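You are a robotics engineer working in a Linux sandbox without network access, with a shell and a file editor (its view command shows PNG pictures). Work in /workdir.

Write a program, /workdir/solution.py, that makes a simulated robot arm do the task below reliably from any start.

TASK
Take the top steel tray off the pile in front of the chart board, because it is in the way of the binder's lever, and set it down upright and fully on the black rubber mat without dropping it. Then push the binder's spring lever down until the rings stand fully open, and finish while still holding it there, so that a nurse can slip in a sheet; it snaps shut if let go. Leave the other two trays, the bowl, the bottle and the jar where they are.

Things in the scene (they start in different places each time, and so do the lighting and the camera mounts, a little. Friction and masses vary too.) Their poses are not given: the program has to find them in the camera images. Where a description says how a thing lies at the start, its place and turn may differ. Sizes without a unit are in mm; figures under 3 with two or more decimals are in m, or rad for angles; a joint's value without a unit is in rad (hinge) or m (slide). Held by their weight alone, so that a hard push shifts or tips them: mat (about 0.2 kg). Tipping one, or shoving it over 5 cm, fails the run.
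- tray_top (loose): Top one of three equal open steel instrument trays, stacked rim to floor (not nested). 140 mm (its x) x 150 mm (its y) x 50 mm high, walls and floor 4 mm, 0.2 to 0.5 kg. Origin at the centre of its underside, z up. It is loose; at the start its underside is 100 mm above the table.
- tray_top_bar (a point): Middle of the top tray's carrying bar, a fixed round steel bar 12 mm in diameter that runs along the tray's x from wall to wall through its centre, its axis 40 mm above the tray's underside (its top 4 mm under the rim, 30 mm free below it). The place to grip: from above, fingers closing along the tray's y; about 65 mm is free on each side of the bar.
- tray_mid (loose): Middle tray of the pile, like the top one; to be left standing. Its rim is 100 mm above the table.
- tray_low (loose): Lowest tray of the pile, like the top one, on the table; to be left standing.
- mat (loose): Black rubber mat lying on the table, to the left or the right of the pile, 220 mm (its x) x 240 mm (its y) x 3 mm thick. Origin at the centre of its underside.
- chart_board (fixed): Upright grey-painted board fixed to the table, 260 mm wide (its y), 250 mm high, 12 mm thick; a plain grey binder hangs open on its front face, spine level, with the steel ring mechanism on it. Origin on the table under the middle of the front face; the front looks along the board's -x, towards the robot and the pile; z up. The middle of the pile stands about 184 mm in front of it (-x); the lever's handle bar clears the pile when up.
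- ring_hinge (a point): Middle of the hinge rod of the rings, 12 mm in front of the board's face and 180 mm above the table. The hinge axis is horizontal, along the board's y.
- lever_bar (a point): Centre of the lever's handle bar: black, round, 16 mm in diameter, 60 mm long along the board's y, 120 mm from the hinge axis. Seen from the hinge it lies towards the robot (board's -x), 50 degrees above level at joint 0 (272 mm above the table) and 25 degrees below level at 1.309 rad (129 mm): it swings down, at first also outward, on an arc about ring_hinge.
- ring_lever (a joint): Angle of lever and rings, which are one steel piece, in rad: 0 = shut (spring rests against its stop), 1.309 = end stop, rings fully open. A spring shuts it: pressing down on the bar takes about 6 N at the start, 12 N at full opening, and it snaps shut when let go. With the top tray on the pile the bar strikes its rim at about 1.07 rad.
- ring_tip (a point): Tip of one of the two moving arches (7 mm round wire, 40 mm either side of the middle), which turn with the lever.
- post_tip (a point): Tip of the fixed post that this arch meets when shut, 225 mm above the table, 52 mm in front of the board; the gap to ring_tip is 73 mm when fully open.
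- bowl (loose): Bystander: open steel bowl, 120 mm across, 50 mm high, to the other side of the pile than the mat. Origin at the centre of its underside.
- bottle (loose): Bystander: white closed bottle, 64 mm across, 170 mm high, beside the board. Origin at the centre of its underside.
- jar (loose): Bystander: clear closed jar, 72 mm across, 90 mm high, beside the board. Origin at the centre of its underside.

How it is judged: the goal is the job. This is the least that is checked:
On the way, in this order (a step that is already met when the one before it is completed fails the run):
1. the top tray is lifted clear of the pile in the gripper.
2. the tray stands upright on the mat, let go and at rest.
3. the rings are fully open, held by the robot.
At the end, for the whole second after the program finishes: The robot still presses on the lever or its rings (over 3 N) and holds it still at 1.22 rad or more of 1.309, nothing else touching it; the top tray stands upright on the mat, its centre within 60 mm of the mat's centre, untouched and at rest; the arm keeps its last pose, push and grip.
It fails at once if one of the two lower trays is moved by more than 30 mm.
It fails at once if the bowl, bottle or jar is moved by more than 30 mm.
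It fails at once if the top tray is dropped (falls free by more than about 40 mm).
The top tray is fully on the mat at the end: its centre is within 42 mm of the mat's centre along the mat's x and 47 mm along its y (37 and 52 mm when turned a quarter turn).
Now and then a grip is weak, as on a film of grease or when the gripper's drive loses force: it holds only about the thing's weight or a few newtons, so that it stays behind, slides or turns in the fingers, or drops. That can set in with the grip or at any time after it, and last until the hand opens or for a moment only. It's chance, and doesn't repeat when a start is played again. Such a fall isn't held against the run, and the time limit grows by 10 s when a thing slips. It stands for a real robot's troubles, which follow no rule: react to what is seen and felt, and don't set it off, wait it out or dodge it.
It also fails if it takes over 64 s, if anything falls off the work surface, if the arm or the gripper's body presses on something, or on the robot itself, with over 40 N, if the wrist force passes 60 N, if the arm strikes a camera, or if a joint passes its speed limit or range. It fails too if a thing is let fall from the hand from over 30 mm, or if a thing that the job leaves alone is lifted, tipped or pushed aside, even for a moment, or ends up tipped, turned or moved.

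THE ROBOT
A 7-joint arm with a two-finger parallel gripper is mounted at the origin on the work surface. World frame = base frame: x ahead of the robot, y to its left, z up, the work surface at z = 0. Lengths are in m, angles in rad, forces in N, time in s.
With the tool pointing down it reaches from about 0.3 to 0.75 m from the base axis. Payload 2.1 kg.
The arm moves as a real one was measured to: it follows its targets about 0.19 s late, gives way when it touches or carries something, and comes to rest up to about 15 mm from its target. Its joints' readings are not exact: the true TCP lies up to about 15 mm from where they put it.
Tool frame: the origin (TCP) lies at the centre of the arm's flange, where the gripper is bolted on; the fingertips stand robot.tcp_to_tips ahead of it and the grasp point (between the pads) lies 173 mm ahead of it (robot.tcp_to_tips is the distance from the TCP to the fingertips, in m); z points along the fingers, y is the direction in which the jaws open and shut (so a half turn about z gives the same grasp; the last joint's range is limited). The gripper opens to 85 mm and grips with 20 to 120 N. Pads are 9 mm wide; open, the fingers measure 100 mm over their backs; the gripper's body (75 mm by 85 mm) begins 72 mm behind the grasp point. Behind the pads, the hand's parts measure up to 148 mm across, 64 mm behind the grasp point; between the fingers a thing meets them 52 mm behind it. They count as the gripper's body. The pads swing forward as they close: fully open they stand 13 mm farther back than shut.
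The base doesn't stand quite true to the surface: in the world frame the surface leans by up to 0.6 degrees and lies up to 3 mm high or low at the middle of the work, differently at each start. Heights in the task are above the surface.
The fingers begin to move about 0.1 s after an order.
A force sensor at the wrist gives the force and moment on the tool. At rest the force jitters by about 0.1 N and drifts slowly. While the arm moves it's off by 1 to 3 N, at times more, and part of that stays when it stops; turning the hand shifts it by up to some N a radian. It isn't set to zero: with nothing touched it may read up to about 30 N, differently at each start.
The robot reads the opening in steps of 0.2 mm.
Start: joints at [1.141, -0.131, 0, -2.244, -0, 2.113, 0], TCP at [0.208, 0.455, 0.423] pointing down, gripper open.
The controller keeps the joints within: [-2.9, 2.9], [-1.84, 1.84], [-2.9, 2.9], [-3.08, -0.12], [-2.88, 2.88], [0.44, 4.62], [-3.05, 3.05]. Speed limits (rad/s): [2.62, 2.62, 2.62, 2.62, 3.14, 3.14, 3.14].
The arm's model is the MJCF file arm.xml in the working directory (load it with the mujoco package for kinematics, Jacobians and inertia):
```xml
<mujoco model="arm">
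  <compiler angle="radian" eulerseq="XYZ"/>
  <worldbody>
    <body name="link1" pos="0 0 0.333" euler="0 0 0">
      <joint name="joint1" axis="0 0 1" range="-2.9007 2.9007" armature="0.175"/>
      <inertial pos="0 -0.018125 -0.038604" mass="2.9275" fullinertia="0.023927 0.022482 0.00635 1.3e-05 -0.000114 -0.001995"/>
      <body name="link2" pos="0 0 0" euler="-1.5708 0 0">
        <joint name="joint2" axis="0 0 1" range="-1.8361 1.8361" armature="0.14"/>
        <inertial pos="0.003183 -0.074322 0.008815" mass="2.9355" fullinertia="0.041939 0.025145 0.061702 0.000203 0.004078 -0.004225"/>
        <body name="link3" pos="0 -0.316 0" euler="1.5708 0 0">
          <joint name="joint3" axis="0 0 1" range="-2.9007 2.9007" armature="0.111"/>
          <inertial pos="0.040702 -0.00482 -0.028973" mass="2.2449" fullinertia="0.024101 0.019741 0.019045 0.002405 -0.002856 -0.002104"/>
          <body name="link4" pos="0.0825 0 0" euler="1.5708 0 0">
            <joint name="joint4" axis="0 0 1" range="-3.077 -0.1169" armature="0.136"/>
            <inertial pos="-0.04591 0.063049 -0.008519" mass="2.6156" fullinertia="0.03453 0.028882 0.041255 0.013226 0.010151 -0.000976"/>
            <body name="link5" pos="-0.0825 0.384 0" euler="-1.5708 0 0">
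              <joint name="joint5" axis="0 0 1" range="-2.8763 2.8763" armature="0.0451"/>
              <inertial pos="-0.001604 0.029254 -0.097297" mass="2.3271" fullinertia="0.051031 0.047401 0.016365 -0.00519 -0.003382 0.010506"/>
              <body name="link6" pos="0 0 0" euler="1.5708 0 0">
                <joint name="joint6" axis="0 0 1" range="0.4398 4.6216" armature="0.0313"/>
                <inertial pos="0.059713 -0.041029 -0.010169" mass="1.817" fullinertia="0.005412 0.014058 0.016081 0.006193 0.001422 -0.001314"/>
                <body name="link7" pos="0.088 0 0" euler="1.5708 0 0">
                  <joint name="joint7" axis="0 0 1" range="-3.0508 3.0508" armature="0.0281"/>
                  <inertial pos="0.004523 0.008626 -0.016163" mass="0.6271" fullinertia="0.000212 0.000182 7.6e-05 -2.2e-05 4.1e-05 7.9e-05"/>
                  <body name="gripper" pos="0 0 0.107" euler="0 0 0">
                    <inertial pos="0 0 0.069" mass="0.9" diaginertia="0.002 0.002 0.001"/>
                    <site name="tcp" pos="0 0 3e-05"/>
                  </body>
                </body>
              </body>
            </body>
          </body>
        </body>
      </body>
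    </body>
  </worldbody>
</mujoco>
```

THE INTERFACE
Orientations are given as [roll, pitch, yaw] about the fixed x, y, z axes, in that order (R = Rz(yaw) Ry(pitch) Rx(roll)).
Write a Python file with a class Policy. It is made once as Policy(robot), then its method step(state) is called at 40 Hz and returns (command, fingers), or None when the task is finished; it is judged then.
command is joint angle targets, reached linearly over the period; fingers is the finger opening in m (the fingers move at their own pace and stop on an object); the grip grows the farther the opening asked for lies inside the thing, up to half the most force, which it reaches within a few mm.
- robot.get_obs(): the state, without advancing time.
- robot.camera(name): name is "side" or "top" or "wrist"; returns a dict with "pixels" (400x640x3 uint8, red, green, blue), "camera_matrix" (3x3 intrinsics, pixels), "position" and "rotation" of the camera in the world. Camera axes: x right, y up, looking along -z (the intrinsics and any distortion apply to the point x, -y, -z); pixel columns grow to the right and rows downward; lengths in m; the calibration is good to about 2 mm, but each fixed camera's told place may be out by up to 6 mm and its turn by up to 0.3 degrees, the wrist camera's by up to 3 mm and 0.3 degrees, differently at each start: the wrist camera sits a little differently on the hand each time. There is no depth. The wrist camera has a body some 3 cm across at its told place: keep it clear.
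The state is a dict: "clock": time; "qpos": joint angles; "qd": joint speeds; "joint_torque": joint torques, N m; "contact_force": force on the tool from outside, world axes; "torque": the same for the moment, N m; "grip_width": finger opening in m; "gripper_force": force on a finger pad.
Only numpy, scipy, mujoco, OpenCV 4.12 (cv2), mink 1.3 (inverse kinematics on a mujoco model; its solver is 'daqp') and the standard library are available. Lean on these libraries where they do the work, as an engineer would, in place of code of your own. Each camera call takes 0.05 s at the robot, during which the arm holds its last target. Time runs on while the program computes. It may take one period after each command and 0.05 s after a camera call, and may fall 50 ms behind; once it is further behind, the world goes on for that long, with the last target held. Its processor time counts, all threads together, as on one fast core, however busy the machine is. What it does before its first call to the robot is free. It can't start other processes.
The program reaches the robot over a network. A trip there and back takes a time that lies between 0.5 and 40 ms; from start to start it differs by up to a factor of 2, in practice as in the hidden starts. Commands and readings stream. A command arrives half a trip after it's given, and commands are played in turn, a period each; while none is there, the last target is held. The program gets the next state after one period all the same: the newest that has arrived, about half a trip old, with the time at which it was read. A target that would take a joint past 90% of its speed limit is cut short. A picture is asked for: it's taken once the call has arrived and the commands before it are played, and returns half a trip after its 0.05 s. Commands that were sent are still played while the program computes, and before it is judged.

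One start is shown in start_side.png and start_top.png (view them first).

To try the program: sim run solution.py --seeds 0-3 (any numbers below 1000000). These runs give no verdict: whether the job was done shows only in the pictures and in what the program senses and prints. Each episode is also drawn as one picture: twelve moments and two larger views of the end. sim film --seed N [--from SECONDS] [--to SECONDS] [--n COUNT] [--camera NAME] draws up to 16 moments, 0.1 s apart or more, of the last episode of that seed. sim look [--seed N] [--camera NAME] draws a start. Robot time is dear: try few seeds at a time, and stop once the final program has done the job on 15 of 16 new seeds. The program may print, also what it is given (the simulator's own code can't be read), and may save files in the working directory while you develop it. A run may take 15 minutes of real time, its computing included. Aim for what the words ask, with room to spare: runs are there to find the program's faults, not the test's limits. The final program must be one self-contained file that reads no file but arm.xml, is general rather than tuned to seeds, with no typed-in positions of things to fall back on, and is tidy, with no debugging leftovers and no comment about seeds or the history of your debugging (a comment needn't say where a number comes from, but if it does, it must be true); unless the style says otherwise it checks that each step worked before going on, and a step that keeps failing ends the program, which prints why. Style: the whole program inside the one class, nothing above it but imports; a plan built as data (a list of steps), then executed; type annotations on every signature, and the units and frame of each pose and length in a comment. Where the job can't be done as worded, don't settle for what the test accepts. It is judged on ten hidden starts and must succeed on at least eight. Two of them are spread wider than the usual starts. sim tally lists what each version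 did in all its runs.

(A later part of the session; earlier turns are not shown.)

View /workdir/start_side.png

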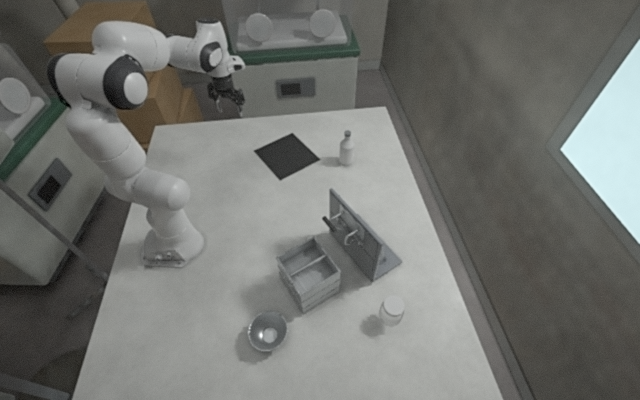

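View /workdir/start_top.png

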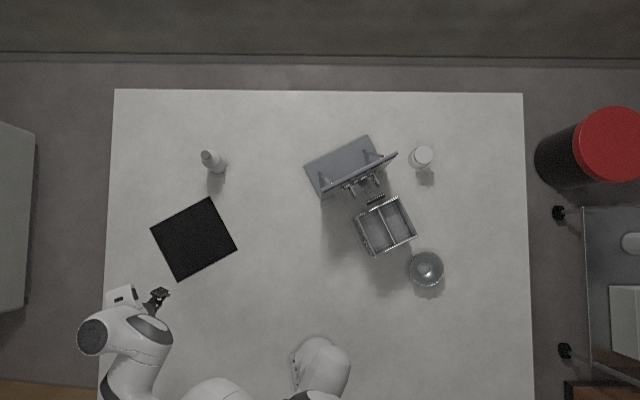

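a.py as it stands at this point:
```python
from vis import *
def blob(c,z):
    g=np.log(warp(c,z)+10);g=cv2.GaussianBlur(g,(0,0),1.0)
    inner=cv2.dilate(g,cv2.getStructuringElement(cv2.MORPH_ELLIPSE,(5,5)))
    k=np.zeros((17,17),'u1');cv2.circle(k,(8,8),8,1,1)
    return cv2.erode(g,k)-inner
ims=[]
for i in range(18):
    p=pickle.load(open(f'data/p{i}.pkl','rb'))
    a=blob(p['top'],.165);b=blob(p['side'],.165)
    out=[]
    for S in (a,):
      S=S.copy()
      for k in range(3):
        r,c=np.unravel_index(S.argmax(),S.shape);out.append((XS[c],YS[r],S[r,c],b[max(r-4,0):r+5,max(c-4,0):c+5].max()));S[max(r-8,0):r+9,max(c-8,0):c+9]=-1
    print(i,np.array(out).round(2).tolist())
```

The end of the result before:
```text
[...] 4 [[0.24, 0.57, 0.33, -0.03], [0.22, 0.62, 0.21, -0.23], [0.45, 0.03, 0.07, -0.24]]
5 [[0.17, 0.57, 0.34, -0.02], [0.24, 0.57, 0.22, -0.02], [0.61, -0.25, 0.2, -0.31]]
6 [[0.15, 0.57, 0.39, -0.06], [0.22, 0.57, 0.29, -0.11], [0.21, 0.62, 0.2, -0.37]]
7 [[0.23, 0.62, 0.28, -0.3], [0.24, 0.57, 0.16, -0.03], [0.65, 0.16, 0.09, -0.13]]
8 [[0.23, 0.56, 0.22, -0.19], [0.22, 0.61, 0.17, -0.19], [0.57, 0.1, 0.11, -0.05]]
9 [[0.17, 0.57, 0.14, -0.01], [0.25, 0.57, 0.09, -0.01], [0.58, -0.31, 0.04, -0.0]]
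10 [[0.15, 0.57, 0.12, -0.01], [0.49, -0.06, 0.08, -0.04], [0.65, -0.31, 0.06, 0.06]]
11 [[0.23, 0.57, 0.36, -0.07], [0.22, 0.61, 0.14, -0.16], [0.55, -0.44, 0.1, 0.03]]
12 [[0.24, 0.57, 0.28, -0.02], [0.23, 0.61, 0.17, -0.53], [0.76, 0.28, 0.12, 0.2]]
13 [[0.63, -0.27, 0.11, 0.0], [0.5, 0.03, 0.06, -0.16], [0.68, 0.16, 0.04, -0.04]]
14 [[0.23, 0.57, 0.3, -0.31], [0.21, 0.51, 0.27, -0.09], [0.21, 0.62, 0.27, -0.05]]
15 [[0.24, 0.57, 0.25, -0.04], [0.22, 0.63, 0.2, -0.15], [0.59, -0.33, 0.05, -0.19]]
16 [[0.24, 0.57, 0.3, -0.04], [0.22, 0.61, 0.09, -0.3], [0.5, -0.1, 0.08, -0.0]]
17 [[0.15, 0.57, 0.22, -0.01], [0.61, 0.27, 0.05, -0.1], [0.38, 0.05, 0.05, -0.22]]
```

```bash
cd /workdir; cat > solution.py <<'E'
from collections import Counter, deque
from collections.abc import Callable, Iterator
from typing import Any, NamedTuple

import cv2
import mink
import mujoco
import numpy as np
from scipy.ndimage import map_coordinates
from scipy.optimize import least_squares
from scipy.spatial.transform import Rotation


class Policy:
    """Moves the top tray onto the mat, then presses the binder's lever down and holds it.

    Units are m, rad, N and s. A pose is a 4x4 matrix, in the world frame unless said otherwise.
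    The hand's pose is the tool frame moved forward to the tips of the shut fingers.
    Poses seen by the wrist camera share the error of the joint readings, so the arm can aim at them.
    """

    Command = tuple[np.ndarray, float]  # joint targets in rad, finger opening in m
    Motion = Iterator[Command]

    class Fault(Exception):
        """A step did not work; the message says why."""

    class Step(NamedTuple):
        name: str
        action: Callable[[], Iterator]
        retry_from: str  # the step to go back to after a fault

    class View(NamedTuple):
        image: np.ndarray  # log brightness
        matrix: np.ndarray  # intrinsics, pixels
        pose: np.ndarray  # camera in the world: x right, y down, z ahead

    # Sizes from the task, m and rad, each in its own thing's frame.
    TRAY_HALF = (0.070, 0.075)
    TRAY_HEIGHT = 0.050
    TRAY_BAR_Z = 0.040
    TRAY_BAR_DIAMETER = 0.012
    PILE_HEIGHT = 0.100  # of the two lower trays
    PILE_TO_BOARD = 0.184
    MAT_HALF = (0.110, 0.120)
    MAT_THICKNESS = 0.003
    BOARD_HALF_WIDTH = 0.130
    HINGE = (-0.012, 0.0, 0.180)
    LEVER_LENGTH = 0.120
    LEVER_SHUT = np.radians(50.0)  # elevation of the handle seen from the hinge
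    LEVER_OPEN = np.radians(-25.0)
    HANDLE_RADIUS = 0.008
    BOTTLE_HEIGHT = 0.170

    # Choices of the program.
    HOVER_Z = 0.32  # m, world: fingertips clear of everything on the table
    CARRY_Z = BOTTLE_HEIGHT + 0.032  # m, world: the carried tray's underside
    GRIP_Z = 0.016  # m, tray frame: fingertips when gripping the bar
    WIDE = 0.085  # m of finger opening: out of the wrist camera's way
    STRADDLE = 0.050  # m of finger opening: round the bar, inside the tray
    NOTCH = 0.010  # m of finger opening: the lever's handle sits in the gap between the tips
    LEAN = np.radians(20.0)  # of the hand away from the rings, at full opening
    BUMP_FORCE = 14.0  # N that count as a collision in a free move
    HOLD_FORCE = 19.0  # N on the lever at its end stop
    PERIOD = 0.025  # s
    LAG = 9  # periods from a command to the reading that shows it
    TRIES = 4  # per step

    def __init__(self, robot: Any) -> None:
        cv2.setNumThreads(1)
        self.robot = robot
        self.model = mujoco.MjModel.from_xml_path("arm.xml")
        self.sensed = mink.Configuration(self.model)
        self.solved = mink.Configuration(self.model)
        self.reach = mink.FrameTask("tcp", "site", 1.0, 1.0, lm_damping=1e-3)
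        self.elbow_up = mink.PostureTask(self.model, cost=[0, 0, 0.05, 0, 0, 0, 0])
        self.elbow_up.set_target(np.zeros(7))
        self.limits = [mink.ConfigurationLimit(self.model, min_distance_from_limits=0.05)]
        self.tips = self._pose(z=robot.tcp_to_tips)  # hand in the tool frame

        self.state: dict[str, Any] = {}
        self.hand = np.eye(4)  # as read from the joints
        self.goals: deque[np.ndarray] = deque(maxlen=self.LAG)  # the last hand poses asked for
        self.trim = np.zeros(6)  # world shift (m) and turn (rad) that make up for friction and load
        self.fingers = self.WIDE  # m
        self.forces: deque[np.ndarray] = deque(maxlen=4)  # N, world
        self.force_zero = np.zeros(3)  # N, world
        self.carrying = False
        self.tray = self.pile = self.board = self.mat = np.eye(4)  # set by the survey
        self.surveyed_only = True  # the poses above still rest on the fixed cameras alone

        step = self.Step
        self.plan = [
            step("survey", self._survey, "survey"),
            step("find tray", self._find_tray, "find tray"),
            step("grip tray", self._grip_tray, "find tray"),
            step("lift tray", self._lift_tray, "find tray"),
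            step("carry tray", self._carry_tray, "find tray"),
            step("set tray down", self._set_tray_down, "find tray"),
            step("check tray", self._check_tray, "find tray"),
            step("find lever", self._find_lever, "find lever"),
            step("touch lever", self._touch_lever, "find lever"),
            step("swing lever", self._swing_lever, "find lever"),
            step("hold lever", self._hold_lever, "find lever"),
        ]
        self.commands = self._execute()

    def step(self, state: dict[str, Any]) -> Command | None:
        self.state = state
        self.forces.append(np.asarray(state["contact_force"]))
        self.sensed.update(np.asarray(state["qpos"]))
        self.hand = self.sensed.get_transform_frame_to_world("tcp", "site").as_matrix() @ self.tips
        if not self.goals:
            self.goals.append(self.hand)
            self.solved.update(self.sensed.q)
        return next(self.commands, None)

    def _execute(self) -> Motion:
        """Runs the plan, going back after a fault, until it is done or a step keeps failing."""
        names = [step.name for step in self.plan]
        faults: Counter[str] = Counter()
        index = 0
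        while index < len(self.plan):
            step = self.plan[index]
            try:
                yield from step.action()
                index += 1
            except self.Fault as fault:
                faults[step.name] += 1
                print(f"{self.state['clock']:.1f} s: '{step.name}' failed: {fault}")
                yield from self._stop()
                if faults[step.name] == self.TRIES:
                    print(f"Giving up: '{step.name}' failed {self.TRIES} times.")
                    return
                if not self.carrying:
                    index = names.index(step.retry_from)
        print("Done: the tray is on the mat and the rings are held open.")

    # ---------------------------------------------------------------- steps

    def _survey(self) -> Motion:
        """Finds the pile, the board and the mat roughly, with the fixed cameras."""
        yield from self._wait(0.05)
        top, side = self._look("top"), self._look("side")
        centre, half = np.array([0.5, 0.0]), np.array([0.3, 0.6])  # m, world: the area in reach
        pile_to_board = self._pose(x=self.PILE_TO_BOARD, z=-self.PILE_HEIGHT)
        station = np.vstack([self._tray_bands(), self._moved(self._board_bands()[:2], pile_to_board)])
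        self.tray, score = self._search([top, side], station, centre, half, self.PILE_HEIGHT,
                                        np.radians(np.arange(-64, 65, 4)), 0.004)
        if score < 0.15:
            raise self.Fault("the pile and the board are not to be seen")
        self.pile, self.board = self.tray, self.tray @ pile_to_board
        rough, _ = self._search([top], self._mat_bands(), centre, half, 0.0,
                                np.radians(np.arange(-90, 90, 5)), 0.005)
        self.mat, support = self._refine(top, self._mat_bands(), rough, height_doubt=0.001)
        if support < 0.6:
            raise self.Fault("the mat is not to be seen")

    def _find_tray(self) -> Motion:
        """Finds the tray from above: on the pile, or wherever it has slipped to."""
        yield from self._rise()
        yield from self._move(self._downward(self.tray, self.HOVER_Z), 0.4)
        yield from self._settle()
        seen = self._spot_tray(self._look("wrist"))
        if self.surveyed_only:
            shift = self._pose(*(seen - self.tray)[:3, 3])
            self.pile, self.board, self.mat = seen, shift @ self.board, shift @ self.mat
            self.surveyed_only = False
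        self.tray = seen

    def _grip_tray(self) -> Motion:
        """Takes a closer look, then grips the middle of the carrying bar."""
        yield from self._move(self._grip_pose(self.tray, above=0.09), 0.25)
        yield from self._settle()
        self.tray, support = self._refine(self._look("wrist"), self._tray_bands(), self.tray)
        if support < 0.5:
            raise self.Fault("the tray is not where it was seen")
        self.fingers = self.STRADDLE
        yield from self._move(self._grip_pose(self.tray), 0.1)
        yield from self._settle()
        self.fingers = 0.0
        yield from self._wait(0.8)
        width, force = self.state["grip_width"], self.state["gripper_force"]
        if abs(width - self.TRAY_BAR_DIAMETER) > 0.005 or force < 15.0:
            raise self.Fault(f"no firm grip on the bar: {width * 1e3:.0f} mm, {force:.0f} N")
        self.carrying = True

    def _lift_tray(self) -> Motion:
        """Lifts the tray over the bottle's height, or only a little if it is on the mat already."""
        on_mat = np.linalg.norm((self.tray - self.mat)[:2, 3]) < 0.07
        height = self.mat[2, 3] + (0.05 if on_mat else self.CARRY_Z)
        up = self._downward(self.tray, height + self.GRIP_Z)
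        if not on_mat:
            up[:3, 3] -= 0.01 * self.board[:3, 0]
        yield from self._move(up, 0.15)
        yield from self._wait(0.2)

    def _carry_tray(self) -> Motion:
        """Brings the tray over the middle of the mat, square with it, keeping away from the board."""
        start = self.goals[-1]
        end = self._downward(self._nearest_turn(self.mat, self._yaw(start), np.pi / 2), start[2, 3])
        for detour in np.arange(0.0, 0.2, 0.02):
            bow = -detour * self.board[:3, 0]
            gaps = [self._board_gap(self._between(start, end, u, bow)) for u in np.linspace(0, 1, 25)]
            if min(gaps) >= min(0.045, gaps[0] - 0.003, gaps[-1] - 0.003):
                break
        else:
            raise self.Fault("no way round the board")
        yield from self._move(end, 0.25, bow)

    def _set_tray_down(self) -> Motion:
        """Lowers the tray until the mat is felt to bear it, then lets go."""
        resting_z = self.mat[2, 3] + self.MAT_THICKNESS + self.GRIP_Z  # m, world: fingertips
        yield from self._move(self._downward(self.goals[-1], resting_z + 0.03), 0.17)
        yield from self._settle()
        if not (yield from self._feel(8.0, 0.03, 0.075)):
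            raise self.Fault("the mat was not felt under the tray")
        yield from self._stop()
        self.carrying = False
        self.fingers = self.STRADDLE
        yield from self._wait(0.5)
        if self.state["grip_width"] < 0.03:
            raise self.Fault("the fingers did not open")

    def _check_tray(self) -> Motion:
        """Looks that the tray stands upright and well inside the mat's edges."""
        yield from self._rise()
        yield from self._settle()
        view = self._look("wrist")
        self.tray = self._spot_tray(view)
        mat, support = self._refine(view, self._mat_bands(), self.mat)
        if support > 0.5:
            self.mat = mat
        corners = self._moved(self._tray_bands()[:4], np.linalg.inv(self.mat) @ self.tray)[:, :2]
        margin = np.min(self.MAT_HALF - np.abs(corners))
        if margin < 0.012 or self.tray[2, 2] < np.cos(0.15):
            raise self.Fault(f"the tray is not well on the mat: margin {margin * 1e3:.0f} mm")

    def _find_lever(self) -> Motion:
        """Measures the board's pose with the wrist camera straight above the handle."""
        if self.state["grip_width"] < 2 * self.NOTCH:
            yield from self._move(self._pose(*(-0.05 * self.board[:3, 0])) @ self.goals[-1], 0.1, guarded=False)
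        yield from self._rise()
        over = self._downward(self._press_pose(self.LEVER_SHUT), self.HOVER_Z) @ self._pose(x=0.06)
        yield from self._move(over, 0.35)
        yield from self._settle()
        view = self._look("wrist")
        yaws = self._yaw(self.board) + np.radians(np.arange(-12, 13, 2))
        rough, _ = self._search([view], self._board_bands(), self.board[:2, 3], np.full(2, 0.04),
                                self.board[2, 3], yaws, 0.0015)
        board, support = self._refine(view, self._board_bands(), rough)
        if support < 0.6:
            raise self.Fault("the lever is not to be seen")
        self.board = board

    def _touch_lever(self) -> Motion:
        """Seats the handle in the gap between the fingertips and takes its height by touch."""
        self.fingers = self.NOTCH
        seat = self._press_pose(self.LEVER_SHUT)
        yield from self._move(seat @ self._pose(z=-0.014), 0.08)
        yield from self._settle()
        if not (yield from self._feel(3.0, 0.014, 0.04)):
            raise self.Fault("the handle was not felt")
        error = self.hand[2, 3] - seat[2, 3]  # m
        if abs(error) > 0.01:
            raise self.Fault(f"something was felt {error * 1e3:.0f} mm off the handle's height")
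        self.board = self._pose(z=error) @ self.board
        self.trim[2] += self.goals[-1][2, 3] - self.hand[2, 3]
        self._aim_anew(self._press_pose(self.LEVER_SHUT))

    def _swing_lever(self) -> Motion:
        """Takes the handle down its arc; sideways the arm stays soft and follows it."""
        slack = 0
        for u in self._ramp(4.0):
            elevation = self.LEVER_SHUT + u * (self.LEVER_OPEN - self.LEVER_SHUT)
            yield self._drive(self._press_pose(elevation), trimmed=(2,))
            slack = slack + 1 if self._push() < 2.0 else 0
            if slack > 15:
                raise self.Fault("the fingers came off the handle")
            if np.linalg.norm(self._force()) > self.HOLD_FORCE + 10.0:
                raise self.Fault("the lever is blocked")

    def _hold_lever(self) -> Motion:
        """Presses the lever on to its end stop and checks that it stays there."""
        yield from self._wait(0.2)
        yield from self._feel(self.HOLD_FORCE, 0.012, 0.03)
        yield from self._wait(0.6)
        off = (np.linalg.inv(self._press_pose(self.LEVER_OPEN)) @ self.hand)[:3, 3]  # m, hand frame
        if self._push() < self.HOLD_FORCE - 4.0 or not -0.007 < off[2] < 0.012:
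            raise self.Fault(f"not at the end stop: {self._push():.0f} N, {-off[2] * 1e3:.0f} mm short")

    # ---------------------------------------------------------------- motion

    def _drive(self, goal: np.ndarray, trimmed: tuple[int, ...] = ()) -> Command:
        """One period's command for a hand pose; the trimmed axes also work off the tracking error."""
        if self.carrying and self.state["grip_width"] < self.TRAY_BAR_DIAMETER / 2:
            self.carrying = False
            self.tray = self._pose(*self.hand[:2, 3], yaw=self._yaw(self.hand))
            raise self.Fault("the tray slipped out of the fingers")
        axes = list(trimmed)
        error = np.clip(self._offset(self.hand, self.goals[0]), -self._six(0.006, 0.03), self._six(0.006, 0.03))
        self.trim[axes] += 0.07 * error[axes]
        self.trim = np.clip(self.trim, -self._six(0.035, 0.08), self._six(0.035, 0.08))
        self.goals.append(goal)
        tool = self._nudged(goal, self.trim) @ np.linalg.inv(self.tips)
        self.reach.set_target(mink.SE3.from_matrix(tool))
        for _ in range(2):
            change = mink.solve_ik(self.solved, [self.reach, self.elbow_up], 1.0, "daqp", 1e-6, limits=self.limits)
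            self.solved.integrate_inplace(change, 1.0)
        return self.solved.q, self.fingers

    def _move(self, end: np.ndarray, speed: float, bow: np.ndarray | float = 0.0, guarded: bool = True) -> Motion:
        """Moves the hand to a pose at a mean speed (m/s), bowed out half way by a world vector (m)."""
        start = self.goals[-1]
        offset = self._offset(start, end)
        length = np.linalg.norm(offset[:3]) + np.linalg.norm(bow)
        duration = max(length / speed, np.linalg.norm(offset[3:]) / 0.9, 0.3)
        self._tare()
        for u in self._ramp(duration):
            slow = np.linalg.norm((self.goals[-1] - self.goals[0])[:3, 3]) < 0.025
            if not slow:
                self.trim *= 0.95
            yield self._drive(self._between(start, end, u, bow), (0, 1, 2) if slow and guarded else ())
            if guarded and np.linalg.norm(self._force()) > self.BUMP_FORCE:
                raise self.Fault("the hand bumped into something")

    def _rise(self) -> Motion:
        """Lifts the empty hand straight up to hover, opening it wide once it is out of the tray."""
        self.fingers = max(self.fingers, self.STRADDLE)
        start_z = self.hand[2, 3]
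        for joints, _ in self._move(self._downward(self.goals[-1], self.HOVER_Z), 0.22, guarded=False):
            if self.hand[2, 3] > start_z + 0.05:
                self.fingers = self.WIDE
            yield joints, self.fingers
        self.fingers = self.WIDE

    def _settle(self) -> Motion:
        """Waits until the hand is at rest at its goal, or as near as it will get, and zeroes the force."""
        for tick in range(50):
            yield self._drive(self.goals[-1], (0, 1, 2, 3, 4, 5))
            if np.linalg.norm(self._force()) > self.BUMP_FORCE:
                raise self.Fault("the hand bumped into something")
            near = np.linalg.norm((self.hand - self.goals[-1])[:3, 3]) < 0.0015
            if tick > self.LAG and near and np.abs(self.state["qd"]).max() < 0.025:
                break
        self._tare()

    def _wait(self, duration: float) -> Motion:
        """Keeps the last target for a time (s)."""
        for _ in range(round(duration / self.PERIOD)):
            yield self._drive(self.goals[-1])

    def _stop(self) -> Motion:
        """Stops where the hand is, which also takes the push off whatever it touches."""
        self._aim_anew(self.hand)
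        for _ in range(self.LAG):
            yield self.solved.q if self.carrying and self.state["grip_width"] < 0.006 else self._drive(self.goals[-1])[0], self.fingers

    def _feel(self, force: float, speed: float, distance: float) -> Generator[Command, None, bool]:
        """Advances along the fingers (m/s, at most the distance in m); true once they push with the force (N)."""
        start = self.goals[-1]
        for advance in np.arange(0.0, distance, speed * self.PERIOD):
            if self._push() > force:
                return True
            yield self._drive(start @ self._pose(z=advance))
        return False

    def _aim_anew(self, goal: np.ndarray) -> None:
        """Makes a hand pose the goal, forgetting the goals still under way."""
        self.goals.extend([goal] * self.LAG)

    def _ramp(self, duration: float) -> np.ndarray:
        """Minimum-jerk progress from 0 to 1 over a time (s), one value per period."""
        u = np.linspace(0.0, 1.0, int(duration / self.PERIOD) + 1)[1:]
        return u**3 * (10 - 15 * u + 6 * u**2)

    def _tare(self) -> None:
        self.force_zero = np.mean(self.forces, axis=0)

    def _force(self) -> np.ndarray:
        """Force on the hand since the last zeroing: N, world frame."""
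        return np.mean(self.forces, axis=0) - self.force_zero

    def _push(self) -> float:
        """How hard the hand pushes along its fingers, N."""
        return float(-self._force() @ self.hand[:3, 2])

    # ---------------------------------------------------------------- geometry

    @staticmethod
    def _pose(x: float = 0.0, y: float = 0.0, z: float = 0.0,
              roll: float = 0.0, pitch: float = 0.0, yaw: float = 0.0) -> np.ndarray:
        pose = np.eye(4)
        pose[:3, :3] = Rotation.from_euler("xyz", [roll, pitch, yaw]).as_matrix()
        pose[:3, 3] = x, y, z
        return pose

    @staticmethod
    def _six(shift: float, turn: float) -> np.ndarray:
        return np.repeat([shift, turn], 3)

    @staticmethod
    def _yaw(pose: np.ndarray) -> float:
        return float(np.arctan2(pose[1, 0], pose[0, 0]))

    @staticmethod
    def _offset(start: np.ndarray, end: np.ndarray) -> np.ndarray:
        """Shift (m) and rotation vector (rad) from one pose to another, in world axes."""
        turn = Rotation.from_matrix(end[:3, :3] @ start[:3, :3].T)
        return np.concatenate([(end - start)[:3, 3], turn.as_rotvec()])

    @staticmethod
    def _nudged(pose: np.ndarray, offset: np.ndarray) -> np.ndarray:
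        """A pose shifted (m) and turned about its own origin (rad), in world axes."""
        result = pose.copy()
        result[:3, :3] = Rotation.from_rotvec(offset[3:]).as_matrix() @ pose[:3, :3]
        result[:3, 3] += offset[:3]
        return result

    def _between(self, start: np.ndarray, end: np.ndarray, u: float, bow: np.ndarray | float) -> np.ndarray:
        offset = u * self._offset(start, end)
        offset[:3] += 4 * u * (1 - u) * bow
        return self._nudged(start, offset)

    def _nearest_turn(self, pose: np.ndarray, yaw: float, symmetry: float) -> np.ndarray:
        """The pose turned about its z by the multiple of its symmetry (rad) that comes nearest a world yaw."""
        return pose @ self._pose(yaw=symmetry * np.round((yaw - self._yaw(pose)) / symmetry))

    def _downward(self, over: np.ndarray, z: float) -> np.ndarray:
        """Hand pose pointing down at a world height (m), with the place and yaw of another pose."""
        return self._pose(over[0, 3], over[1, 3], z, roll=np.pi, yaw=self._yaw(over))

    def _grip_pose(self, tray: np.ndarray, above: float = 0.0) -> np.ndarray:
        """Hand pose on a tray's bar, or a height (m) above it."""
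        bar = tray @ self._pose(z=self.TRAY_BAR_Z)
        return self._downward(bar, bar[2, 3] - self.TRAY_BAR_Z + self.GRIP_Z + above)

    def _handle(self, elevation: float) -> np.ndarray:
        """Centre of the lever's handle: m, board frame."""
        return self.HINGE + self.LEVER_LENGTH * np.array([-np.cos(elevation), 0.0, np.sin(elevation)])

    def _press_pose(self, elevation: float) -> np.ndarray:
        """Hand pose with the handle, at an elevation (rad), lying along the gap between the fingertips."""
        progress = (elevation - self.LEVER_SHUT) / (self.LEVER_OPEN - self.LEVER_SHUT)
        seat = np.sqrt(self.HANDLE_RADIUS**2 - (self.NOTCH / 2) ** 2)  # m from the handle's axis
        handle = self._pose(*self._handle(elevation), pitch=-self.LEAN * progress**2)
        return self.board @ handle @ self._pose(z=seat, roll=np.pi, yaw=-np.pi / 2)

    def _board_gap(self, hand: np.ndarray) -> float:
        """Level distance (m) from the carried tray to the board and to the box round its rings and lever."""
        face = np.linspace([0, -self.BOARD_HALF_WIDTH, 0, 1], [0, self.BOARD_HALF_WIDTH, 0, 1], 14)
        front = np.linspace([-0.08, -0.045, 0, 1], [-0.08, 0.045, 0, 1], 5)  # m, board frame
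        points = np.vstack([face, front]) @ (np.linalg.inv(hand) @ self.board).T
        return float(np.linalg.norm(np.maximum(np.abs(points[:, :2]) - self.TRAY_HALF, 0), axis=1).min())

    # ---------------------------------------------------------------- vision
    # A thing is modelled as level bands, rows of (x0, y0, z0, x1, y1, z1, width) in m in its own frame:
    # a band shows as two edges its width apart, or as one edge if its width is 0.

    @staticmethod
    def _outline(x: float, y: float, z: float, width: float) -> list[list[float]]:
        corners = [(-x, -y), (x, -y), (x, y), (-x, y)]
        return [[*corners[i - 1], z, *corners[i], z, width] for i in range(4)]

    def _tray_bands(self) -> np.ndarray:
        """The four sides of the rim, then the bar."""
        x, y = np.subtract(self.TRAY_HALF, 0.002)
        bar = [0.008 - x, 0, self.TRAY_BAR_Z, x - 0.008, 0, self.TRAY_BAR_Z, self.TRAY_BAR_DIAMETER]
        return np.array(self._outline(x, y, self.TRAY_HEIGHT, 0.0045) + [bar])

    def _mat_bands(self) -> np.ndarray:
        return np.array(self._outline(*self.MAT_HALF, self.MAT_THICKNESS, 0.0))

    def _board_bands(self) -> np.ndarray:
        """The board's top, the handle, the handle's ends and the two fixed posts."""
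        x, _, z = self._handle(self.LEVER_SHUT)
        y, radius = self.BOARD_HALF_WIDTH, self.HANDLE_RADIUS
        return np.array([[0.006, -y, 0.25, 0.006, y, 0.25, 0.012], [x, -0.03, z, x, 0.03, z, 2 * radius]]
                        + [[x - radius, end, z, x + radius, end, z, 0.0] for end in (-0.0305, 0.0305)]
                        + [[-0.05, side, 0.225, -0.012, side, 0.225, 0.007] for side in (-0.04, 0.04)])

    @staticmethod
    def _moved(bands: np.ndarray, pose: np.ndarray) -> np.ndarray:
        ends = bands[:, :6].reshape(-1, 3) @ pose[:3, :3].T + pose[:3, 3]
        return np.column_stack([ends.reshape(-1, 6), bands[:, 6]])

    def _look(self, name: str) -> View:
        shot = self.robot.camera(name)
        grey = cv2.cvtColor(shot["pixels"], cv2.COLOR_RGB2GRAY).astype(np.float32)
        pose = self._pose(*shot["position"], *shot["rotation"]) @ self._pose(roll=np.pi)
        return self.View(np.log(grey + 15.0), np.asarray(shot["camera_matrix"]), pose)

    @staticmethod
    def _project(view: View, points: np.ndarray) -> np.ndarray:
        """Pixels (column, row) of world points (m)."""
        rays = (points - view.pose[:3, 3]) @ view.pose[:3, :3] @ view.matrix.T
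        return rays[..., :2] / rays[..., 2:]

    def _spot_tray(self, view: View) -> np.ndarray:
        """Pose of the top tray below the hand, standing on the table or on the pile."""
        sightings = []
        for level in (0.0, self.PILE_HEIGHT):
            z = self.pile[2, 3] - self.PILE_HEIGHT + level
            if level and np.linalg.norm((self.hand - self.pile)[:2, 3]) > 0.2:
                continue
            yaws = self._yaw(self.hand) + np.radians(np.arange(-90, 90, 5))
            rough, _ = self._search([view], self._tray_bands(), self.hand[:2, 3], np.full(2, 0.14), z, yaws, 0.003)
            pose, support = self._refine(view, self._tray_bands(), rough)
            if support > 0.55 and abs(pose[2, 3] - z) < 0.025:
                sightings.append((support, level, pose))
        if not sightings:
            raise self.Fault("the top tray is not to be seen standing upright")
        return self._nearest_turn(max(sightings)[2], self._yaw(self.board), np.pi)

    def _search(self, views: list[View], bands: np.ndarray, centre: np.ndarray, half: np.ndarray,
                z: float, yaws: np.ndarray, cell: float) -> tuple[np.ndarray, float]:
        """Best level pose of a thing at a world height z (m), and its score from 0 to 1.

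        The place is sought within centre +- half (m, world x and y), in steps of one cell (m).
        """
        radius = int((np.linalg.norm(bands[:, :6].reshape(-1, 3)[:, :2], axis=1).max() + 0.01) / cell)
        xs, ys = (c + cell * np.arange(-int(h / cell) - radius, int(h / cell) + radius + 1)
                  for c, h in zip(centre, half))
        scores, count = 0.0, 0
        for level in np.unique(bands[:, 2]):
            plane = np.stack(np.broadcast_arrays(xs, ys[:, None], z + level), axis=-1)
            field = np.mean([self._edge_field(view, plane) for view in views], axis=0)
            points, headings = self._edge_points(bands[bands[:, 2] == level], cell)
            layer = []
            for yaw in yaws:
                turned = points * np.exp(1j * yaw) / cell
                reach = int(np.abs(turned).max()) + 2
                kernel = np.zeros((2 * reach + 1, 2 * reach + 1, 2), np.float32)
                cells = np.rint([turned.imag, turned.real]).astype(int) + reach
                angle = 2 * (headings + yaw)
                np.add.at(kernel, tuple(cells), -np.column_stack([np.cos(angle), np.sin(angle)]))
                pad = max(reach - radius, 0)
                padded = np.pad(field, ((pad, pad), (pad, pad), (0, 0)))
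                cut = max(radius - reach, 0)
                padded = padded[cut:len(padded) - cut, cut:padded.shape[1] - cut]
                layer.append(cv2.matchTemplate(padded, kernel, cv2.TM_CCORR))
            scores, count = scores + np.array(layer), count + len(points)
        turn, row, column = np.unravel_index(np.argmax(scores), scores.shape)
        return self._pose(xs[column + radius], ys[row + radius], z, yaw=yaws[turn]), float(scores.max() / count)

    def _edge_field(self, view: View, plane: np.ndarray) -> np.ndarray:
        """Edge direction (cosine and sine of twice the gradient's angle) on a grid of world points (m)."""
        pixels = self._project(view, plane).astype(np.float32)
        flat = cv2.remap(cv2.GaussianBlur(view.image, (0, 0), 0.6), pixels, None, cv2.INTER_LINEAR,
                         borderMode=cv2.BORDER_CONSTANT, borderValue=np.nan)
        gx, gy = (np.nan_to_num(cv2.Sobel(flat, cv2.CV_32F, *axis, scale=1 / 8)) for axis in ((1, 0), (0, 1)))
        field = np.dstack([gx * gx - gy * gy, 2 * gx * gy]) / (gx * gx + gy * gy + 0.04**2)[..., None]
        return cv2.GaussianBlur(field, (0, 0), 0.9)

    @staticmethod
    def _edge_points(bands: np.ndarray, spacing: float) -> tuple[np.ndarray, np.ndarray]:
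        """Points (x + iy, m) along both edges of the bands, and the heading (rad) of the edge at each."""
        points, headings = [], []
        for x0, y0, _, x1, y1, _, width in bands:
            run = complex(x1 - x0, y1 - y0)
            line = complex(x0, y0) + run * np.linspace(0, 1, int(abs(run) / spacing) + 1)
            for side in (-0.5j, 0.5j):
                points.extend(line + side * width * run / abs(run))
                headings.extend([np.angle(run)] * len(line))
        return np.array(points), np.array(headings)

    def _refine(self, view: View, bands: np.ndarray, rough: np.ndarray,
                height_doubt: float = 0.02) -> tuple[np.ndarray, float]:
        """Fits a pose to the edges near a rough one, whose height is good to about height_doubt (m).

        Also gives the share of the model that lies on clear edges.
        """
        pieces = []
        for band in bands:
            cuts = np.linspace(band[:3], band[3:6], int(np.linalg.norm(band[3:6] - band[:3]) / 0.025) + 2)
            pieces.extend([*a, *b, band[6]] for a, b in zip(cuts, cuts[1:]))
        pieces = np.array(pieces)
        doubt = np.array([0.05, 0.05, height_doubt, 0.02, 0.02, 0.3])  # m and rad, world axes

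        def middles(offset: np.ndarray) -> np.ndarray:
            moved = self._moved(pieces, self._nudged(rough, offset))
            return self._project(view, (moved[:, :3] + moved[:, 3:6]) / 2)

        def misfit(offset: np.ndarray) -> np.ndarray:
            return np.concatenate([clear * np.sum((middles(offset) - found) * normals, axis=1), offset / doubt])

        offset = np.zeros(6)
        for window in (8.0, 5.0, 3.0, 3.0):  # pixels
            found, normals, clear = self._find_bands(view, self._moved(pieces, self._nudged(rough, offset)), window)
            offset = least_squares(misfit, offset, loss="soft_l1", f_scale=0.5, x_scale=0.01, max_nfev=15).x
        on_edge = clear & (np.abs(misfit(offset)[:-6]) < 1.5)
        shown = np.all((middles(offset) > 0) & (middles(offset) < view.image.shape[::-1]), axis=1)
        return self._nudged(rough, offset), float(on_edge.sum() / max(shown.sum(), len(pieces) / 2))

    def _find_bands(self, view: View, bands: np.ndarray, window: float) -> tuple[np.ndarray, ...]:
        """Looks across each band (world frame) within a window (pixels) for its edges.

        Gives the pixel where its middle is seen, its normal in the image, and whether it is seen clearly.
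        """
        starts, ends = self._project(view, bands[:, :3]), self._project(view, bands[:, 3:6])
        middles = (bands[:, :3] + bands[:, 3:6]) / 2
        runs = ends - starts
        normals = runs[:, ::-1] * [-1, 1] / np.linalg.norm(runs, axis=1, keepdims=True)
        depths = (middles - view.pose[:3, 3]) @ view.pose[:3, 2]
        halves = bands[:, 6] / 2 * view.matrix[0, 0] / depths
        shifts = np.arange(-window, window + 0.1, 0.25)
        along = starts[:, None] + np.linspace(0.15, 0.85, 8)[:, None] * runs[:, None]

        def brightness(across: np.ndarray) -> np.ndarray:
            pixels = along[:, None] + (shifts + across[:, None])[..., None, None] * normals[:, None, None]
            return map_coordinates(view.image, [pixels[..., 1], pixels[..., 0]], order=1, cval=np.nan).mean(axis=2)

        contrast = np.nan_to_num(sum(np.sqrt(np.abs(brightness(edge + 1) - brightness(edge - 1))) / 2
                                     for edge in (-halves, halves)))
        best = np.argmax(contrast * (1 - 0.3 * (shifts / window) ** 2), axis=1)
        found = self._project(view, middles) + shifts[best, None] * normals
        return found, normals, contrast[np.arange(len(bands)), best] > 0.25
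E
sed -i 's/import Callable, Iterator/import Callable, Generator, Iterator/' solution.py
cat > off.py <<'E'
import pickle,glob,time,numpy as np,cv2,sys
from solution import Policy
np.set_printoptions(precision=4,suppress=True,linewidth=170)
class R:
    tcp_to_tips=.1914
    def camera(s,n): return s.d[n]
def desc(P,T): 
    from scipy.spatial.transform import Rotation as Ro
    return np.r_[T[:3,3]*1e3,np.degrees(Ro.from_matrix(T[:3,:3]).as_euler('xyz'))].round(1)
def draw(P,shot,items,s=2):
    r=P.robot;old=getattr(r,'d',None);r.d={'x':shot};v=Policy._look(P,'x');r.d=old
    im=cv2.resize(shot['pixels'][...,::-1],None,fx=s,fy=s,interpolation=cv2.INTER_CUBIC)
    for b,T in items:
        for r in P._moved(b,T):
            d=r[3:6]-r[:3];n=np.cross(d,[0,0,1]);n=n/np.linalg.norm(n)*r[6]/2
            for k in (-1,1):
                u=(P._project(v,np.linspace(r[:3]+k*n,r[3:6]+k*n,10))+.5)*s-.5
                for p in u: cv2.circle(im,tuple(np.rint(np.clip(p,-1e4,1e4)).astype(int).tolist()),1,(0,0,255),-1)
    return im
if __name__=='__main__':
  r=R();ims=[]
  for i in range(18):
    r.d=pickle.load(open(f'data/p{i}.pkl','rb'));P=Policy(r);t=time.time()
    se=P._search;sc=[]
    def f(*a): x=se(*a);sc.append(round(x[1],2));return x
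    P._search=f
    re=P._refine
    def g(*a,**k): x=re(*a,**k);sc.append(round(x[1],2));return x
    P._refine=g
    for k in range(3): P.step(r.d['st'])
    print(i,desc(P,P.tray),desc(P,P.mat),sc,'%.2f'%(time.time()-t))
  ims=[]
  for fn in sorted(glob.glob('data/e*.pkl')):
    log,p=pickle.load(open(fn,'rb'));r.d=dict(p);P=Policy(r)
    for k in range(3): P.step(log[0][0])
    r.d['wrist']=p['a'];P.hand=P._downward(P.tray,.32);t=time.time()
    T=P._spot_tray(P._look('wrist'));print(desc(P,P.tray),desc(P,T),time.time()-t)
    ims.append(draw(P,p['a'],[(P._tray_bands(),T)])[100:700,300:1000])
    for k in 'bcde':
        r.d['wrist']=p[k];t=time.time();T2,s=P._refine(P._look('wrist'),P._tray_bands(),T);print(k,desc(P,T2),s,time.time()-t)
        if k=='b': ims.append(draw(P,p[k],[(P._tray_bands(),T2)])[100:700,300:1000])
    for k in 'ed':
        r.d['wrist']=p[k];v=P._look('wrist');t=time.time()
        ro,sc=P._search([v],P._board_bands(),P.board[:2,3],np.full(2,.04),T[2,3]-.1,P._yaw(P.board)+np.radians(np.arange(-12,13,2)),.0015)
        B,s=P._refine(v,P._board_bands(),ro);print(k,desc(P,ro),sc,desc(P,B),(B@np.r_[P._handle(P.LEVER_SHUT),1])[:3],s,time.time()-t)
    ims.append(draw(P,p['d'],[(P._board_bands(),B)])[0:600,400:1100])
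  cv2.imwrite('m.png',np.vstack([np.hstack(ims[:3]),np.hstack(ims[3:])]))
E
OMP_NUM_THREADS=1 python off.py
```

View /workdir/m.png

```text
0 [464. -68. 100.   0.   0.   8.] [ 525.3 -315.3   -0.2    2.     1.6  -10. ] [0.44, 0.84, 1.0] 0.86
1 [512. -28. 100.   0.   0. -12.] [409.4 386.3  -0.1  -0.   -0.1  -9.2] [0.45, 0.81, 1.0] 0.83
2 [492.  84. 100.   0.   0.  -8.] [ 522.4 -311.3   -0.2    1.3   -0.1   15.6] [0.52, 0.82, 1.0] 0.86
3 [ 472. -100.  100.    0.    0.   24.] [307.2 286.6  -0.2  -0.7  -0.1   8.7] [0.52, 0.79, 1.0] 0.87
4 [492. -36. 100.   0.   0. -12.] [ 373.6 -320.6   -0.2    0.8    0.4  -21.6] [0.51, 0.8, 1.0] 0.84
5 [440. -20. 100.   0.   0.  -8.] [412.5 411.9  -0.2  -0.8  -0.3 -16.2] [0.51, 0.79, 1.0] 0.83
6 [420.  52. 100.   0.   0.   0.] [375.7 331.5  -0.1  -0.5  -0.3 -13. ] [0.45, 0.77, 1.0] 0.84
7 [476. 152. 100.   0.   0.   8.] [390.4 390.6  -0.2  -0.4   0.2  10. ] [0.51, 0.83, 1.0] 0.82
8 [520. 164. 100.   0.   0.  -4.] [ 470.7 -308.3   -0.2    0.7    0.2   -3.7] [0.41, 0.8, 1.0] 0.82
9 [524.  52. 100.   0.   0.  -4.] [ 367.3 -405.9   -0.2    0.8   -0.2    7.4] [0.46, 0.76, 1.0] 0.85
10 [532.  12. 100.   0.   0.  12.] [394.9 369.1  -0.1   0.    0.1   5.7] [0.4, 0.82, 1.0] 0.85
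11 [392. 160. 100.   0.   0. -16.] [455.8 432.8  -0.2  -1.6  -0.3 -15.1] [0.44, 0.82, 1.0] 0.87
12 [520.  24. 100.   0.   0. -28.] [490.3 403.8  -0.2  -1.5   0.   -8.6] [0.38, 0.81, 1.0] 0.87
13 [444. -36. 100.   0.   0.   4.] [ 414.8 -417.5   -0.1    0.1    0.1   -2.5] [0.46, 0.77, 1.0] 0.87
14 [ 424. -148.  100.    0.    0.   16.] [ 317.8 -383.    -0.1    1.1    0.8  -37.2] [0.49, 0.77, 1.0] 0.90
15 [436.   8. 100.   0.   0. -32.] [401.2 422.5  -0.1  -0.3   0.5  37.5] [0.44, 0.76, 1.0] 0.88
16 [ 448. -116.  100.    0.    0.   -4.] [ 407.3 -392.1   -0.1    0.3    0.2  -14.1] [0.52, 0.8, 1.0] 0.90
17 [432. -16. 100.   0.   0.  -4.] [327.4 290.8  -0.1  -0.3  -0.4 -28.1] [0.47, 0.77, 1.0] 0.86
[492.  84. 100.   0.   0.  -8.] [500.5  78.3 105.2  -0.   -0.9  -8.7] 0.3270072937011719
b [497.4  80.2 106.5   0.1  -0.3  -8.2] 1.0 0.01925063133239746
c [497.2  80.  107.3  -2.5  -1.2  -8.1] 0.896551724137931 0.025717973709106445
d [498.3  73.2 102.4   0.2  -0.1  -8.4] 0.9655172413793104 0.01957869529724121
e [499.   74.7 102.6   0.8  -0.6  -8.7] 0.9655172413793104 0.018656253814697266
e [677.2  47.9   5.2   0.    0.   -6. ] 0.4298466742038727 [675.2  47.9   7.9  -0.    0.1  -6.3] [0.5869 0.0577 0.2799] 0.85 0.12898969650268555
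d [675.7  47.9   5.2   0.    0.   -6. ] 0.5228350758552551 [677.2  47.    5.4  -0.   -0.3  -6.1] [0.5874 0.0566 0.2769] 0.9 0.12553715705871582
[ 472. -100.  100.    0.    0.   24.] [ 478.  -106.6  103.1   -0.4   -0.3   23.3] 0.3184971809387207
b [ 477.4 -103.7  103.    -1.4   -0.9   23.5] 0.896551724137931 0.02163410186767578
c [ 476.9 -102.6  103.    -1.2   -1.    23.7] 0.896551724137931 0.022655248641967773
d [ 479.2 -107.1  102.    -0.6   -0.4   23.1] 1.0 0.01887369155883789
e [ 479.6 -106.5  103.6   -1.6    0.1   23.4] 1.0 0.019067764282226562
e [646.1 -22.2   3.1   0.    0.   26. ] 0.41363388299942017 [645.5 -28.8   4.1  -0.9   0.7  24.6] [ 0.5659 -0.0605  0.2772] 0.9 0.12534523010253906
d [646.1 -22.2   3.1   0.    0.   26. ] 0.5076441764831543 [655.3 -24.1   4.5  -1.4  -1.6  26.1] [ 0.5659 -0.0607  0.2738] 0.9473684210526315 0.12578320503234863
```

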